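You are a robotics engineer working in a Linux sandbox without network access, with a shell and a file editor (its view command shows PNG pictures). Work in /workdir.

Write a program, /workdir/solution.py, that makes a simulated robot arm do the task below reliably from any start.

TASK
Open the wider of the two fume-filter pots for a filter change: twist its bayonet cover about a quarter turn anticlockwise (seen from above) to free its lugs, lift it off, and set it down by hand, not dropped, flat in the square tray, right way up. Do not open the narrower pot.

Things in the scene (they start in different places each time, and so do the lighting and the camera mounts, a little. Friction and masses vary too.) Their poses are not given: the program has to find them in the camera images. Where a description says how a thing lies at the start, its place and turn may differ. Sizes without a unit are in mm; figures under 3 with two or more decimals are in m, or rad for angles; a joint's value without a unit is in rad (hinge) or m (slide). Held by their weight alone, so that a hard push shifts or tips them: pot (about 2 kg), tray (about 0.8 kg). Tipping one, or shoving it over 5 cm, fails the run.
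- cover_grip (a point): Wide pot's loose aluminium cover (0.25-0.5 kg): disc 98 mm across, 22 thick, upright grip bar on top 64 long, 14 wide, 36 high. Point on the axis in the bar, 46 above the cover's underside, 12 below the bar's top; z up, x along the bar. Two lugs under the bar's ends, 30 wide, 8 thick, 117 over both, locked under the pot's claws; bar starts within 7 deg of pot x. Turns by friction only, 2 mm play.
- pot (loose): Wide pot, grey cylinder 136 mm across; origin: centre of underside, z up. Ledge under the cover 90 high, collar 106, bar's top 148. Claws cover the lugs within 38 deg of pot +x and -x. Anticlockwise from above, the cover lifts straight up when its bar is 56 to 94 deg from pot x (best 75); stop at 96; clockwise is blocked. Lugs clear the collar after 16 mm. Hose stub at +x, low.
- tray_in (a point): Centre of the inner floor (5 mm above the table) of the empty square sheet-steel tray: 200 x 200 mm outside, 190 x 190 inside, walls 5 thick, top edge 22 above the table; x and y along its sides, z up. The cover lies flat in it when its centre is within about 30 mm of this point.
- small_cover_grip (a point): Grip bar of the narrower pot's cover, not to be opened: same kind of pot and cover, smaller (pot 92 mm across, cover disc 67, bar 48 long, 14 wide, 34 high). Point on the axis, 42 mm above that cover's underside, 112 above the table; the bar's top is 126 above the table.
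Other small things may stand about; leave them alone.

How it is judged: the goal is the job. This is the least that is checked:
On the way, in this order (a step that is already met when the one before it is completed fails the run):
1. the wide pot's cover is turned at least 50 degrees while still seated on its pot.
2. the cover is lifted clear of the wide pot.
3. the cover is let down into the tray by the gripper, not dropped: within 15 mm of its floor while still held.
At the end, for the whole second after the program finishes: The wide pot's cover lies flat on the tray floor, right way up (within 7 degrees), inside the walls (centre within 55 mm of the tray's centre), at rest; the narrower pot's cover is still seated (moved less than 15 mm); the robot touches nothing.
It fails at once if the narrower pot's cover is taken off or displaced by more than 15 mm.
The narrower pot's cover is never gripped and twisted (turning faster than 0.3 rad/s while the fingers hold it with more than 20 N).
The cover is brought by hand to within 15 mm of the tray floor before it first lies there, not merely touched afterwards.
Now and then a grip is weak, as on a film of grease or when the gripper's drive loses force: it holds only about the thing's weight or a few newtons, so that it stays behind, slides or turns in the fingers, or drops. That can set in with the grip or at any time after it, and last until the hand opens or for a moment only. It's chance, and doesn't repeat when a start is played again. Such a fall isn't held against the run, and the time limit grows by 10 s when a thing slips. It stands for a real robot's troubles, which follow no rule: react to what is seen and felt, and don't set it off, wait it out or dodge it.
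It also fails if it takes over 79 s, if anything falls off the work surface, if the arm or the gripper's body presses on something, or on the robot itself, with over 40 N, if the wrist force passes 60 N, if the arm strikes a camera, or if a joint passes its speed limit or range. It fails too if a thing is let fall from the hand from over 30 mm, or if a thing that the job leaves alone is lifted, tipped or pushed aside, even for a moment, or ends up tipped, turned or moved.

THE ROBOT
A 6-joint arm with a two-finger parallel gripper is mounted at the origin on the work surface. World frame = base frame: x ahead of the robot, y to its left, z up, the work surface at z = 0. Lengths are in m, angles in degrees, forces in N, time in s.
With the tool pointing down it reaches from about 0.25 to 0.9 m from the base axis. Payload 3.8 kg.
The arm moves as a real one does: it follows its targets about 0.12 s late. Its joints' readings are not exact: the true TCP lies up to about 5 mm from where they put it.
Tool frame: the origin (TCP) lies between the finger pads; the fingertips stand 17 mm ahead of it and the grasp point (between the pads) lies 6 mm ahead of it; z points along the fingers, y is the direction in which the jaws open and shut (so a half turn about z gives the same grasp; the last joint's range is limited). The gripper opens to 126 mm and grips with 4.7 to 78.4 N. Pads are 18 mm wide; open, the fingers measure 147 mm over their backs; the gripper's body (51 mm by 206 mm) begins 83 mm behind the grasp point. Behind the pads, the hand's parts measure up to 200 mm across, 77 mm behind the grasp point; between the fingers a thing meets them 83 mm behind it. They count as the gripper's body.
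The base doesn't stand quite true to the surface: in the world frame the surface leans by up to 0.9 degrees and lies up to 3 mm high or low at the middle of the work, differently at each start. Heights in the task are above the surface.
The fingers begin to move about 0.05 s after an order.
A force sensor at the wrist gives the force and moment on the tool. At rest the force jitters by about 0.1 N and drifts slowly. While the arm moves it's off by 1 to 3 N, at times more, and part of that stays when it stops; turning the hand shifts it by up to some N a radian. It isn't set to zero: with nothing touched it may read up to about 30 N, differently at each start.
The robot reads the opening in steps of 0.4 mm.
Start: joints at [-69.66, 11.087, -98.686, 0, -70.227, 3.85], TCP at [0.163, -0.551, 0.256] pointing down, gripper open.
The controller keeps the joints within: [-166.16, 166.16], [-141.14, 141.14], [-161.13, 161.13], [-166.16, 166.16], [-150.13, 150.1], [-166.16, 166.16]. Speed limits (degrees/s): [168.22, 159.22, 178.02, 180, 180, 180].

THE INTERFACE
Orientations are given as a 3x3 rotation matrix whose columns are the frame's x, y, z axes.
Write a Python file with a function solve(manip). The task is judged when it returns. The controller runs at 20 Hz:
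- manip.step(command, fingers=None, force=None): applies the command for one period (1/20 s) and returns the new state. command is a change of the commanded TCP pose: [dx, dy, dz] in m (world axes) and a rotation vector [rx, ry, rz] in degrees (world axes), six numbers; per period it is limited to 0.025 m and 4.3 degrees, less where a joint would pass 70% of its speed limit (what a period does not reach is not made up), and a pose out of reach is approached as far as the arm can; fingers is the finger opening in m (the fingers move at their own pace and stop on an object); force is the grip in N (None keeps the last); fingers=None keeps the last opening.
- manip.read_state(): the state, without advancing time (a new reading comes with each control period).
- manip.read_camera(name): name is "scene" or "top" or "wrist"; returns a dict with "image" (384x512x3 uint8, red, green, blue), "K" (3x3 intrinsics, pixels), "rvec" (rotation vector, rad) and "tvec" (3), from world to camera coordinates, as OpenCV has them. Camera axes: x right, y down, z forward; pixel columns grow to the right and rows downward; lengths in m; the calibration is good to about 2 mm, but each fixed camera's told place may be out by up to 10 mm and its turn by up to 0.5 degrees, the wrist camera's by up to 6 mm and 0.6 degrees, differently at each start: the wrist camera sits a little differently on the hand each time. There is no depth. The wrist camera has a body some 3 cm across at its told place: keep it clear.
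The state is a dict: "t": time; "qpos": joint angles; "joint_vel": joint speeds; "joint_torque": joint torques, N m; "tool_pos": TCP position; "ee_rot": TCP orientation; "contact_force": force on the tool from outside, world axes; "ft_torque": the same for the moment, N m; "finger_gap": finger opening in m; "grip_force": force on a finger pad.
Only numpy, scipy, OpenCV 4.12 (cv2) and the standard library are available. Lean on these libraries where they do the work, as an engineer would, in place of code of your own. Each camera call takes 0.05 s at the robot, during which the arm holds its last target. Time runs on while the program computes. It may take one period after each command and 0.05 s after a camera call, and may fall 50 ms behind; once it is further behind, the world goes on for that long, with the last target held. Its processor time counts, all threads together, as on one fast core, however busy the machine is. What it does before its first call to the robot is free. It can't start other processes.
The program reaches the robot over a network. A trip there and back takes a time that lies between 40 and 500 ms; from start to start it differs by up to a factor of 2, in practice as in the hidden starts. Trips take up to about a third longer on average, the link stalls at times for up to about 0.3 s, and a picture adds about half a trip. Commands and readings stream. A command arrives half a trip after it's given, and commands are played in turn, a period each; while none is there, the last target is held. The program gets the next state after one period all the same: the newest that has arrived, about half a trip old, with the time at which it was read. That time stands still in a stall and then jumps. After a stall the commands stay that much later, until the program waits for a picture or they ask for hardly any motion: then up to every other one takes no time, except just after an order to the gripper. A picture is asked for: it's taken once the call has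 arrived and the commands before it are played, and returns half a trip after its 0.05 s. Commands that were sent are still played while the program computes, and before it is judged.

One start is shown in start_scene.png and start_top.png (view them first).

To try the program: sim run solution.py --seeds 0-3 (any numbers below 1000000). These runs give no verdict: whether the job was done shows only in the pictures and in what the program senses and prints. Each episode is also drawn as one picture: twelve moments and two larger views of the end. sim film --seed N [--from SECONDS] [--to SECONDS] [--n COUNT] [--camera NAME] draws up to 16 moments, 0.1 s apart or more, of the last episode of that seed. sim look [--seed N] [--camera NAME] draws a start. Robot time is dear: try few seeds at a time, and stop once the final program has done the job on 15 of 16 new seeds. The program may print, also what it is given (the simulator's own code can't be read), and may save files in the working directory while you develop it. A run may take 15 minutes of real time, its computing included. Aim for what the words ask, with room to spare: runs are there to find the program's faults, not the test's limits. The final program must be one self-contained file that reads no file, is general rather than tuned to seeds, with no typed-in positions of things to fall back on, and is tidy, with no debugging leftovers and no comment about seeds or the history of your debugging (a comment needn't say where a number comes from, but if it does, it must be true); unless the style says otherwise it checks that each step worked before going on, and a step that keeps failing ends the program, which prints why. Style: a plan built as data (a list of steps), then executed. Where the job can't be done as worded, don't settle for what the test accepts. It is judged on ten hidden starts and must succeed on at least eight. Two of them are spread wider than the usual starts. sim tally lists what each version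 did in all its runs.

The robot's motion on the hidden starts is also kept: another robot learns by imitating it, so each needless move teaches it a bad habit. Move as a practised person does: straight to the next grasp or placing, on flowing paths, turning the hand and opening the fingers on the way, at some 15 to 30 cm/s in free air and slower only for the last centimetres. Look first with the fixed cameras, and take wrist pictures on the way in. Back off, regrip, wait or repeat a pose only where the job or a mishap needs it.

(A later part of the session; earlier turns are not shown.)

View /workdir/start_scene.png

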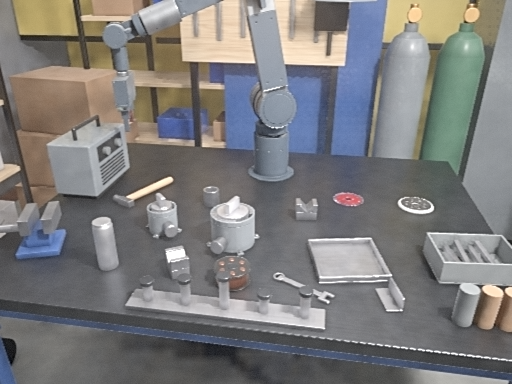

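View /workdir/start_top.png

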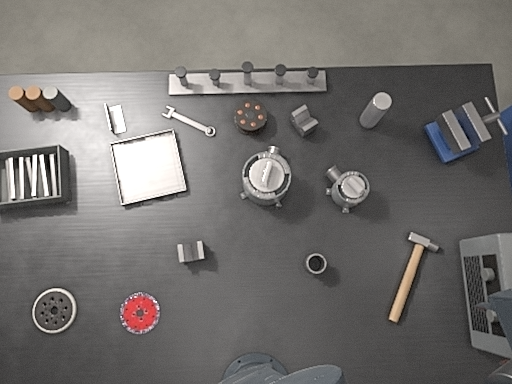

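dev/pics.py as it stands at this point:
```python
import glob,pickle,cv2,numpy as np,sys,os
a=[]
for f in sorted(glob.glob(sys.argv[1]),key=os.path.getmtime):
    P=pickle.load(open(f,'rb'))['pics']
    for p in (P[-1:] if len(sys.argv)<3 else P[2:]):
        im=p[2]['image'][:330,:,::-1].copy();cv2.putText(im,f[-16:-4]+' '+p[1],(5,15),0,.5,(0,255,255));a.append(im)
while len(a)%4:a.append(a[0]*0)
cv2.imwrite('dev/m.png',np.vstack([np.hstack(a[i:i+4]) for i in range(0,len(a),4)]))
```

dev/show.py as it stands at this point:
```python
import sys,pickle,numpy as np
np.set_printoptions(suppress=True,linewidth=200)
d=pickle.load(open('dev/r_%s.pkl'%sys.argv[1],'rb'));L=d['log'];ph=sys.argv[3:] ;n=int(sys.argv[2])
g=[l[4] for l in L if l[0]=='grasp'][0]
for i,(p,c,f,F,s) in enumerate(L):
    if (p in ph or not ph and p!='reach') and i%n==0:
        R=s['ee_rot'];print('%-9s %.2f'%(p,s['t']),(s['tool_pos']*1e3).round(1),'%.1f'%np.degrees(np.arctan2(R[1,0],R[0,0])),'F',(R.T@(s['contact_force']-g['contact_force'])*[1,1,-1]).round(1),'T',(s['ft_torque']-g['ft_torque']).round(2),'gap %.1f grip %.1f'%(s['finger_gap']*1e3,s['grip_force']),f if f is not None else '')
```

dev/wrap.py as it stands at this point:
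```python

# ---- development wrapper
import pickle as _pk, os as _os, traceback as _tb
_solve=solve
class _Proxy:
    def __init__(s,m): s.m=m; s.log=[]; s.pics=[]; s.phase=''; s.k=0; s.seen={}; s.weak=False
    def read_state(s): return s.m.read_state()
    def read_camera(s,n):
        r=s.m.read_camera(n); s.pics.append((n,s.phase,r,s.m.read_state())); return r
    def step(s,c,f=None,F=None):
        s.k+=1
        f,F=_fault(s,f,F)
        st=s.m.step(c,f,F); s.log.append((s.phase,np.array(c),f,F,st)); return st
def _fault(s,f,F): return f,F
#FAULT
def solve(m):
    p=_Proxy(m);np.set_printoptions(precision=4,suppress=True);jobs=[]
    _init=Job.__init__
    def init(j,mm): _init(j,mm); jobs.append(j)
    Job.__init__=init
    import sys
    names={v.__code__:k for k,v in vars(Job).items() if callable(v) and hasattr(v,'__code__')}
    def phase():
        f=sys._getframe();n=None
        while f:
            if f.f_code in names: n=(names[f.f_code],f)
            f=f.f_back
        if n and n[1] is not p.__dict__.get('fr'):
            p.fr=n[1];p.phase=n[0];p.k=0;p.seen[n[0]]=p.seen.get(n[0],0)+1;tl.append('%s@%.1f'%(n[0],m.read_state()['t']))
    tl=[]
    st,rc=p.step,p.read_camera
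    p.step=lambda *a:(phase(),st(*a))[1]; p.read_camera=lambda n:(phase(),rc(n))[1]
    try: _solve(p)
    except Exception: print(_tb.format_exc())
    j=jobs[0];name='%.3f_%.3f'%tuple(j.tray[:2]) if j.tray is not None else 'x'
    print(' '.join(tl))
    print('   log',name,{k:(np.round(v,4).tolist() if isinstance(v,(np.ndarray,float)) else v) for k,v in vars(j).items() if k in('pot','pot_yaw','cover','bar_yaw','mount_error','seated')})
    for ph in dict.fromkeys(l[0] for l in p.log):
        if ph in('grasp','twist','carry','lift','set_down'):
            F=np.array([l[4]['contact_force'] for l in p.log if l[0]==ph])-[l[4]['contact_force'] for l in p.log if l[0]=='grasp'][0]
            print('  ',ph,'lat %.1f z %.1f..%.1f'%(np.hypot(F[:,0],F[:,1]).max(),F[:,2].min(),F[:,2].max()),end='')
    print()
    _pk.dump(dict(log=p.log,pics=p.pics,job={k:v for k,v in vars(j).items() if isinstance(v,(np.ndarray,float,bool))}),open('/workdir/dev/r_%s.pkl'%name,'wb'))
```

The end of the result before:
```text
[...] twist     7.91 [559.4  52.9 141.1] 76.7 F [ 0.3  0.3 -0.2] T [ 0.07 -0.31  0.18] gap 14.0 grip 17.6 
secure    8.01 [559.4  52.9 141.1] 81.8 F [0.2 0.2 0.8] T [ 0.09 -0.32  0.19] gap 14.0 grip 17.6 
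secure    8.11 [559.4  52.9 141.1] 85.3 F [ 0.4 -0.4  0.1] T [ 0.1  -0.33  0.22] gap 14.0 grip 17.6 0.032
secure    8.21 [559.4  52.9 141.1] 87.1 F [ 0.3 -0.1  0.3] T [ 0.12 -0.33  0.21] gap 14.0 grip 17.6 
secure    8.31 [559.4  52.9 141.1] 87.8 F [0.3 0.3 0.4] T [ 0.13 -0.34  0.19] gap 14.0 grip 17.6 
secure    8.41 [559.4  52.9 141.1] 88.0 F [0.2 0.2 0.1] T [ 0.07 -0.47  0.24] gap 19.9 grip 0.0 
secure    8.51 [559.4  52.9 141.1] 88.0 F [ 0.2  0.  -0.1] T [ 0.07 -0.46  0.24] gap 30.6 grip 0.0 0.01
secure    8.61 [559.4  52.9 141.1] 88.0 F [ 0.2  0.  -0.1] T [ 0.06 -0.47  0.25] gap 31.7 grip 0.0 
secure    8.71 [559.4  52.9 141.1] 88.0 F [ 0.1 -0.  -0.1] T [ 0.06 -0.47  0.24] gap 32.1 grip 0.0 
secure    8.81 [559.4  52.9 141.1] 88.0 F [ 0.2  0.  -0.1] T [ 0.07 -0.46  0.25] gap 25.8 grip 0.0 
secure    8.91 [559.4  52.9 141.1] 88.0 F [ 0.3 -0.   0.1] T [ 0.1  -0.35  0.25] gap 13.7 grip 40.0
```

```bash
cd /workdir; cat > dev/fault.sh <<'E'
# usage: fault.sh phase k seeds [hold]
python3 - "$1" "$2" "${4:-5}" <<'P'
import sys
ph,k,h=sys.argv[1],int(sys.argv[2]),int(sys.argv[3])
w=open('dev/wrap.py').read().replace('#FAULT','''def _fault(s,f,F):
    if s.phase==%r and s.seen[s.phase]==1:
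        if s.k==%d: return %s,F
        if s.k==%d: return SHUT_GAP,F
    return f,F'''%(ph,k,'0.04' if ph=='twist' else '0.0165',k+h))
open('dev/run.py','w').write(open('solution.py').read()+w)
P
sim run dev/run.py --seeds $3 | grep -v -e drawn -e printed -e 'grasp lat'
E
rm dev/r_*; bash dev/fault.sh carry 1 20-20 10; bash dev/fault.sh twist 10 21-21; bash dev/fault.sh carry 5 22-23;  bash dev/fault.sh carry 30 24-25; bash dev/fault.sh carry 40 27-27; python3 dev/pics.py 'dev/r_*' all
```

View /workdir/dev/m.png

```text
seed 20: ran (21.66 s, 0.63 s of it while the program computed)
  peaks (forces smoothed over 0.04 s; joint_speed as a share of its limit): {'wrist_N': 21.55, 'joint_speed': 0.34}
    Could not carry the cover to the tray: the cover slipped from the fingers.
    The cover lies in the tray.
    survey@0.0 calibrate@0.6 reach@1.1 sight@5.3 grasp@5.8 twist@7.5 carry@9.1 back_off@10.2 search@11.0 grasp@11.7 carry@13.4 set_down@17.7 withdraw@18.5 inspect@19.5
       log 0.530_-0.317 {'mount_error': [0.0006, -0.0006, 0.0032], 'pot': [0.4623, 0.3917, 0.0862], 'pot_yaw': 1.0, 'cover': [0.5299, -0.3181, 0.0082], 'bar_yaw': 75.0, 'seated': np.True_}
1 run
seed 21: ran (18.04 s, 0.4 s of it while the program computed)
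  peaks (forces smoothed over 0.04 s; joint_speed as a share of its limit): {'wrist_N': 20.56, 'joint_speed': 0.35}
    Could not twist the lugs free: the cover does not turn with the hand.
    The cover lies in the tray.
    survey@0.0 calibrate@0.3 reach@0.7 sight@4.2 grasp@4.6 twist@6.2 back_off@7.1 search@8.2 grasp@8.7 twist@10.3 carry@11.4 set_down@14.3 withdraw@15.1 inspect@16.1
       log 0.542_-0.221 {'mount_error': [0.0008, 0.0014, 0.0011], 'pot': [0.6987, 0.0572, 0.0888], 'pot_yaw': 146.0, 'cover': [0.5414, -0.222, 0.0081], 'bar_yaw': 4.0833, 'seated': np.True_}
1 run
seed 22: ran (14.01 s, 0.36 s of it while the program computed)
  peaks (forces smoothed over 0.04 s; joint_speed as a share of its limit): {'wrist_N': 21.97, 'joint_speed': 0.35}
    The cover lies in the tray.
    survey@0.0 calibrate@0.5 reach@0.9 sight@4.1 grasp@4.5 twist@6.2 carry@7.8 set_down@10.8 withdraw@11.0 inspect@12.0
       log 0.577_-0.296 {'mount_error': [0.0002, -0.0018, -0.0022], 'pot': [0.5594, 0.0537, 0.0883], 'pot_yaw': 13.0, 'cover': [0.5772, -0.2971, 0.0223], 'bar_yaw': 13.3333, 'seated': True}
seed 23: ran (16.16 s, 0.38 s of it while the program computed)
  peaks (forces smoothed over 0.04 s; joint_speed as a share of its limit): {'wrist_N': 20.47, 'joint_speed': 0.35}
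    The cover lies in the tray.
    survey@0.0 calibrate@0.6 reach@1.1 sight@5.5 grasp@6.0 twist@7.7 carry@9.4 set_down@12.7 withdraw@13.0 inspect@14.0
       log 0.642_-0.032 {'mount_error': [0.0003, -0.0027, 0.0041], 'pot': [0.5649, 0.4047, 0.0898], 'pot_yaw': 149.0, 'cover': [0.6422, -0.0329, 0.0256], 'bar_yaw': 150.5, 'seated': True}
2 run
seed 24: ran (21.28 s, 0.48 s of it while the program computed)
  peaks (forces smoothed over 0.04 s; joint_speed as a share of its limit): {'wrist_N': 19.65, 'joint_speed': 0.34}
    Could not carry the cover to the tray: the cover slipped from the fingers.
    The cover lies in the tray.
    survey@0.0 calibrate@0.3 reach@0.7 sight@4.8 grasp@5.1 twist@6.7 carry@8.4 back_off@10.4 search@11.6 grasp@12.2 carry@14.4 set_down@17.2 withdraw@18.4 inspect@19.4
       log 0.471_-0.036 {'mount_error': [0.0053, 0.0056, -0.0002], 'pot': [0.4211, 0.3481, 0.0931], 'pot_yaw': 0.0, 'cover': [0.4712, -0.0364, 0.0047], 'bar_yaw': 74.75, 'seated': False}
seed 25: ran (24.67 s, 0.92 s of it while the program computed)
  peaks (forces smoothed over 0.04 s; joint_speed as a share of its limit): {'wrist_N': 18.18, 'joint_speed': 0.34}
    Could not carry the cover to the tray: the cover slipped from the fingers.
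    Could not carry the cover to the tray: the cover slipped from the fingers.
    The cover lies in the tray.
    survey@0.0 calibrate@0.3 reach@0.7 sight@3.5 grasp@3.9 twist@5.5 carry@7.1 back_off@9.2 search@10.6 grasp@12.7 carry@14.8 back_off@15.7 search@17.1 grasp@17.6 carry@19.8 set_down@20.9 withdraw@21.8 inspect@22.8
       log 0.467_0.209 {'mount_error': [0.0051, -0.0024, -0.0011], 'pot': [0.5347, -0.0467, 0.0915], 'pot_yaw': 169.0, 'cover': [0.4675, 0.2097, 0.0075], 'bar_yaw': 74.5, 'seated': False}
2 run
seed 27: ran (21.27 s, 0.52 s of it while the program computed)
  peaks (forces smoothed over 0.04 s; joint_speed as a share of its limit): {'wrist_N': 21.76, 'joint_speed': 0.35}
    Could not carry the cover to the tray: the cover slipped from the fingers.
    The cover lies in the tray.
    survey@0.0 calibrate@0.5 reach@0.9 sight@4.6 grasp@5.0 twist@6.7 carry@8.2 back_off@11.1 search@12.6 grasp@13.3 carry@15.5 set_down@16.9 withdraw@18.2 inspect@19.2
       log 0.600_-0.008 {'mount_error': [-0.0031, 0.0008, -0.0016], 'pot': [0.5178, 0.2108, 0.0927], 'pot_yaw': 166.0, 'cover': [0.5998, -0.0082, 0.0043], 'bar_yaw': 54.4167, 'seated': False}
1 run
```

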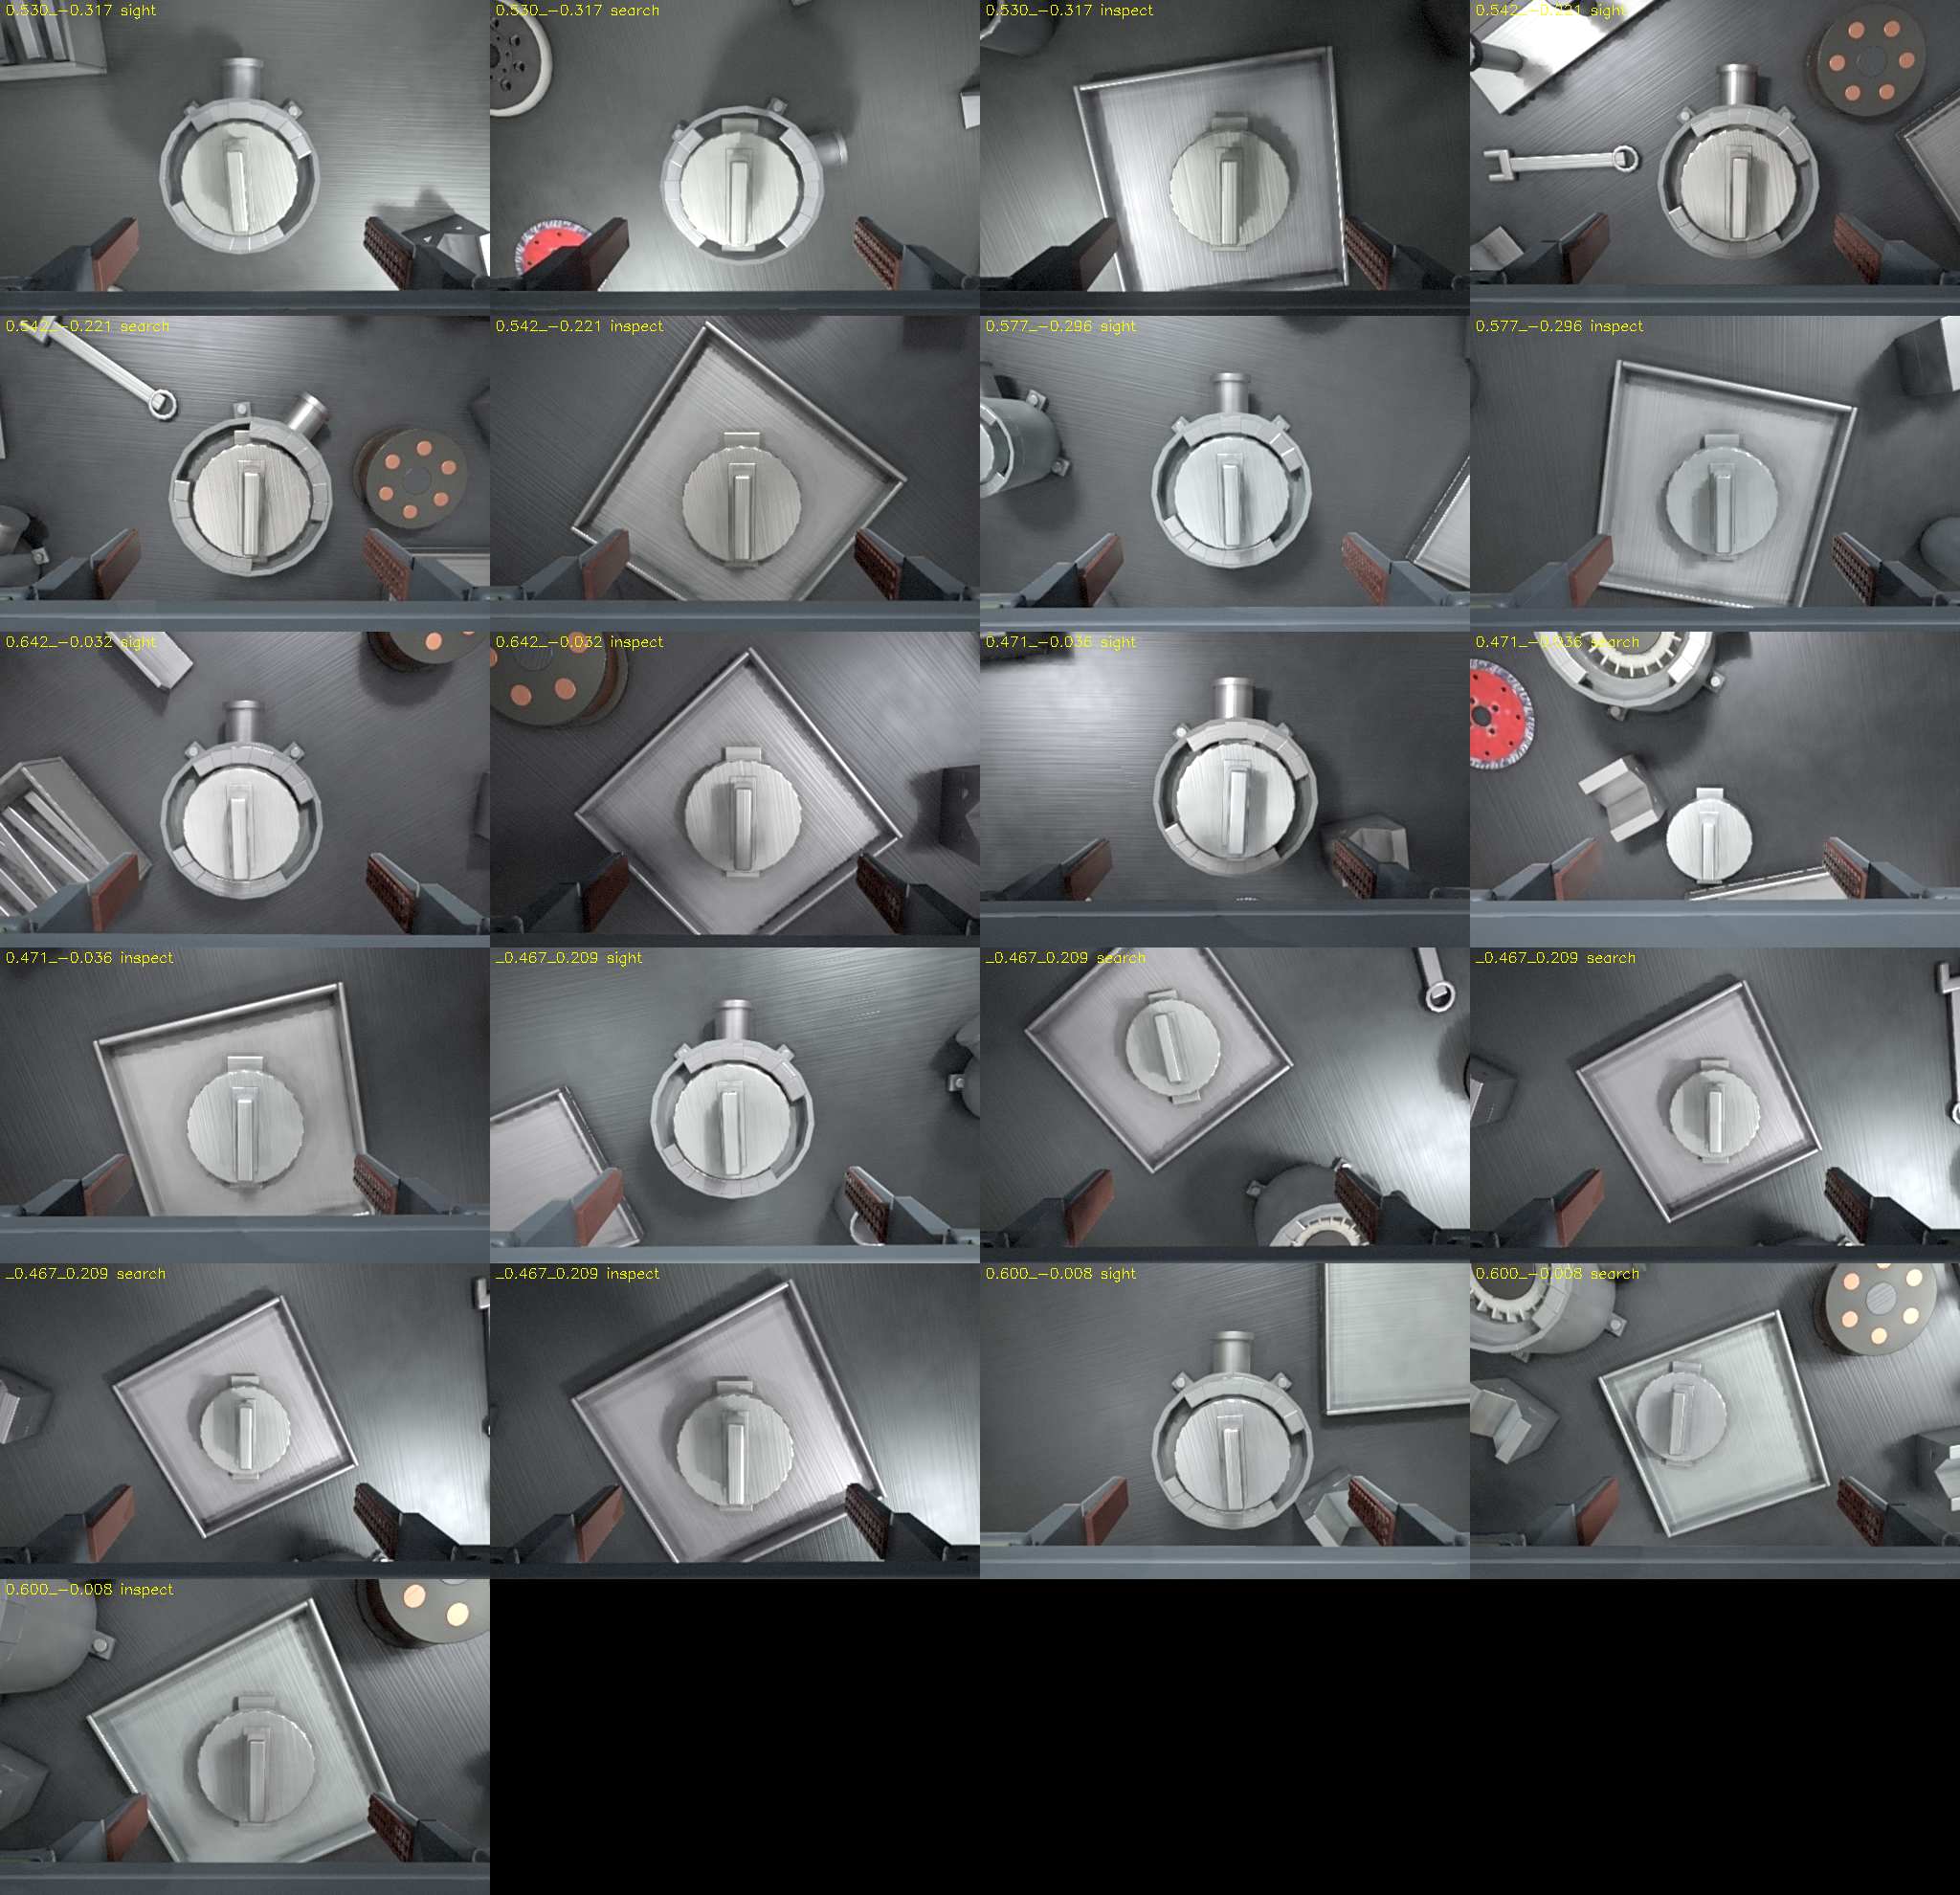

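```bash
cd /workdir; python3 dev/show.py 0.467_0.209 1 | awk '$2>14.5 && $2<16.1'; mkdir -p dev/rec; mv dev/r_* dev/rec;  bash dev/fault.sh carry 10 20-21; bash dev/fault.sh carry 13 22-23;  bash dev/fault.sh carry 16 24-24; bash dev/fault.sh carry 46 25-25 2;  bash dev/fault.sh carry 41 27-27 2; python3 dev/pics.py 'dev/r_*' all
```

View /workdir/dev/m.png

```text
grasp     14.54 [477.7 205.   64.8] 74.9 F [0.  0.4 0.1] T [ 0.    0.01 -0.06] gap 50.2 grip 0.0 
grasp     14.59 [477.9 205.1  64.2] 74.9 F [0.1 0.2 0.1] T [ 0.   -0.   -0.07] gap 50.2 grip 0.0 
grasp     14.64 [478.1 205.2  64.1] 74.9 F [-0.1  0.1  0.4] T [ 0.   -0.   -0.06] gap 45.0 grip 0.0 
grasp     14.69 [478.2 205.2  64.1] 74.9 F [-0.1  0.1  0.4] T [-0.   -0.01 -0.08] gap 36.2 grip 0.0 
grasp     14.74 [478.3 205.3  64.1] 74.9 F [0.2 0.1 0.4] T [ 0.01 -0.01 -0.07] gap 25.5 grip 0.0 
grasp     14.79 [478.5 205.4  64.1] 74.9 F [1.8 2.6 0.4] T [ 0.09 -0.28 -0.06] gap 15.9 grip 0.0 
grasp     14.84 [478.5 205.4  64.1] 74.9 F [0.6 0.9 0.4] T [ 0.04  0.05 -0.06] gap 13.7 grip 40.0 
carry     14.89 [478.5 205.4  64.1] 74.9 F [0.2 0.8 0.7] T [ 0.02  0.07 -0.07] gap 13.7 grip 40.0 
carry     14.94 [478.5 205.4  64.1] 74.9 F [0.2 0.6 0.6] T [ 0.02  0.08 -0.07] gap 13.7 grip 40.0 
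carry     14.99 [478.5 205.4  64.1] 74.9 F [0.1 0.6 0.6] T [ 0.02  0.09 -0.08] gap 13.7 grip 40.0 
carry     15.04 [478.4 205.4  64.1] 74.9 F [0.  0.6 0.3] T [ 0.    0.06 -0.06] gap 14.0 grip 16.0 
carry     15.09 [478.4 205.4  64.1] 74.9 F [0.2 0.4 0.2] T [ 0.01  0.06 -0.07] gap 14.0 grip 11.9 
carry     15.14 [478.4 205.4  64.1] 74.9 F [0.2 0.5 0.1] T [ 0.02  0.06 -0.07] gap 14.0 grip 11.5 
carry     15.19 [478.4 205.4  64.1] 74.9 F [0.2 0.5 0.2] T [ 0.01  0.06 -0.06] gap 14.0 grip 11.5 
carry     15.24 [478.4 205.4  64.1] 74.9 F [0.2 0.5 0.2] T [ 0.01  0.06 -0.07] gap 14.0 grip 11.5 
carry     15.29 [478.1 205.2  64.3] 74.9 F [ 0.9  1.5 -1.2] T [ 0.05 -0.13 -0.08] gap 14.0 grip 11.5 
carry     15.34 [476.4 204.3  66. ] 74.9 F [ 0.2  0.1 -1.6] T [ 0.03 -0.05 -0.06] gap 14.0 grip 11.5 
carry     15.39 [474.8 203.4  69.3] 74.9 F [-0.2  0.6 -1.1] T [ 0.   -0.08 -0.06] gap 14.0 grip 11.5 
carry     15.44 [473.7 202.9  74.1] 74.9 F [-0.9  0.6 -1.5] T [-0.02 -0.03 -0.06] gap 14.0 grip 11.5 
carry     15.49 [473.7 202.9  80. ] 74.8 F [-0.4 -0.1 -0.8] T [ 0.04  0.17 -0.06] gap 13.3 grip 11.2 
carry     15.54 [474.6 203.4  86.4] 74.8 F [-0.3  1.1  0.1] T [-0.03 -0.02 -0.06] gap 11.1 grip 0.0 
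carry     15.59 [475.1 204.5  92. ] 74.7 F [-0.5  1.5  0.5] T [-0.01 -0.07 -0.07] gap 10.3 grip 0.0 
carry     15.64 [474.6 206.1  96.5] 74.7 F [-0.5  1.1 -0. ] T [-0.03  0.03 -0.07] gap 10.0 grip 0.0 
carry     15.69 [474.3 208.4 100.2] 74.7 F [-0.   1.1  1. ] T [ 0.02 -0.01 -0.07] gap 10.0 grip 0.0 
carry     15.74 [473.5 210.2 102.1] 74.8 F [0.8 0.4 0.8] T [ 0.04 -0.01 -0.07] gap 10.0 grip 0.0 
back_off  15.79 [471.9 210.9 102.3] 74.8 F [0.2 0.1 0.7] T [ 0.04  0.01 -0.07] gap 10.0 grip 0.0 0.05
back_off  15.84 [470.3 210.7 101.4] 74.9 F [-0.   0.1  0.1] T [ 0.01  0.03 -0.07] gap 10.0 grip 0.0 
back_off  15.89 [469.2 210.4 100.7] 74.9 F [-0.1  0.3  0.2] T [ 0.    0.02 -0.07] gap 10.0 grip 0.0 
back_off  15.94 [468.5 210.  100.2] 74.9 F [ 0.4  0.4 -0.2] T [ 0.    0.02 -0.07] gap 10.0 grip 0.0 
back_off  15.99 [468.2 209.8 100. ] 74.9 F [ 0.   0.2 -0.2] T [-0.    0.01 -0.07] gap 10.0 grip 0.0 
back_off  16.04 [468.1 209.8  99.9] 74.8 F [ 0.3  0.3 -0. ] T [-0.    0.02 -0.06] gap 14.8 grip 0.0 
back_off  16.09 [468.  209.8  99.9] 74.8 F [ 0.4  0.4 -0.1] T [-0.01  0.01 -0.06] gap 24.0 grip 0.0 
seed 20: ran (21.98 s, 0.46 s of it while the program computed)
  peaks (forces smoothed over 0.04 s; joint_speed as a share of its limit): {'wrist_N': 21.66, 'joint_speed': 0.35}
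    Could not carry the cover to the tray: the cover slipped from the fingers.
    The cover lies in the tray.
    survey@0.0 calibrate@0.5 reach@1.1 sight@5.2 grasp@5.7 twist@7.4 carry@9.0 back_off@10.4 search@11.4 grasp@12.1 carry@13.8 set_down@18.2 withdraw@18.9 inspect@19.9
       log 0.530_-0.317 {'mount_error': [0.0006, -0.0006, 0.0032], 'pot': [0.4622, 0.3917, 0.0861], 'pot_yaw': 1.0, 'cover': [0.5301, -0.3179, 0.0084], 'bar_yaw': 75.75, 'seated': np.True_}
seed 21: ran (18.92 s, 0.68 s of it while the program computed)
  peaks (forces smoothed over 0.04 s; joint_speed as a share of its limit): {'wrist_N': 20.42, 'joint_speed': 0.35}
    Could not carry the cover to the tray: the cover slipped from the fingers.
    The cover lies in the tray.
    survey@0.0 calibrate@0.4 reach@0.8 sight@4.4 grasp@4.7 twist@6.2 carry@7.9 back_off@9.2 search@10.1 grasp@10.8 secure@12.3 carry@12.3 set_down@15.2 withdraw@16.1 inspect@17.1
       log 0.542_-0.221 {'mount_error': [0.0006, 0.0014, 0.0011], 'pot': [0.6988, 0.0573, 0.0888], 'pot_yaw': 146.0, 'cover': [0.5415, -0.222, 0.008], 'bar_yaw': 40.25, 'seated': np.True_}
2 run
seed 22: ran (19.41 s, 0.39 s of it while the program computed)
  peaks (forces smoothed over 0.04 s; joint_speed as a share of its limit): {'wrist_N': 21.7, 'joint_speed': 0.35}
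    Could not carry the cover to the tray: the cover slipped from the fingers.
    The cover lies in the tray.
    survey@0.0 calibrate@0.5 reach@0.9 sight@4.1 grasp@4.5 twist@6.2 carry@7.8 back_off@9.3 search@10.4 grasp@10.9 carry@12.5 set_down@15.4 withdraw@16.5 inspect@17.5
       log 0.577_-0.296 {'mount_error': [0.0002, -0.0018, -0.0022], 'pot': [0.5594, 0.0537, 0.0882], 'pot_yaw': 13.0, 'cover': [0.5775, -0.2972, 0.0052], 'bar_yaw': 88.75, 'seated': np.True_}
seed 23: ran (21.92 s, 0.54 s of it while the program computed)
  peaks (forces smoothed over 0.04 s; joint_speed as a share of its limit): {'wrist_N': 20.2, 'joint_speed': 0.35}
    Could not carry the cover to the tray: the cover slipped from the fingers.
    The cover lies in the tray.
    survey@0.0 calibrate@0.5 reach@1.1 sight@5.4 grasp@6.0 twist@7.7 carry@9.3 back_off@10.8 search@12.0 grasp@12.8 carry@14.4 set_down@17.7 withdraw@18.8 inspect@19.8
       log 0.642_-0.032 {'mount_error': [0.0003, -0.0026, 0.0041], 'pot': [0.5648, 0.4048, 0.0898], 'pot_yaw': 149.0, 'cover': [0.6424, -0.0331, 0.0111], 'bar_yaw': 45.4167, 'seated': np.True_}
2 run
seed 24: stopped at 12.74 s: the force at the wrist passed 60 N (12.74 s, 0.32 s of it while the program computed)
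  peaks (forces smoothed over 0.04 s; joint_speed as a share of its limit): {'wrist_N': 66.13, 'joint_speed': 0.34}
    Could not carry the cover to the tray: the cover slipped from the fingers.
1 run
seed 25: ran (19.67 s, 0.57 s of it while the program computed)
  peaks (forces smoothed over 0.04 s; joint_speed as a share of its limit): {'wrist_N': 18.05, 'joint_speed': 0.34}
    Could not carry the cover to the tray: the cover slipped from the fingers.
    The cover lies in the tray.
    survey@0.0 calibrate@0.4 reach@0.8 sight@3.6 grasp@4.0 twist@5.6 carry@7.2 back_off@10.1 search@11.6 grasp@12.2 carry@14.4 set_down@15.7 withdraw@16.8 inspect@17.8
       log 0.467_0.209 {'mount_error': [0.005, -0.0026, -0.0004], 'pot': [0.5347, -0.0466, 0.0907], 'pot_yaw': 169.0, 'cover': [0.4672, 0.2098, 0.0041], 'bar_yaw': 67.1667, 'seated': False}
1 run
seed 27: ran (20.91 s, 0.61 s of it while the program computed)
  peaks (forces smoothed over 0.04 s; joint_speed as a share of its limit): {'wrist_N': 21.87, 'joint_speed': 0.35}
    Could not carry the cover to the tray: the cover slipped from the fingers.
    The cover lies in the tray.
    survey@0.0 calibrate@0.5 reach@0.9 sight@4.6 grasp@5.1 twist@6.7 carry@8.3 back_off@10.8 search@12.3 grasp@13.0 carry@15.2 set_down@16.6 withdraw@17.9 inspect@18.9
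       log 0.600_-0.007 {'mount_error': [-0.0031, 0.001, -0.0018], 'pot': [0.5177, 0.2108, 0.0929], 'pot_yaw': 166.0, 'cover': [0.5996, -0.0077, 0.0055], 'bar_yaw': 59.8333, 'seated': False}
1 run
```

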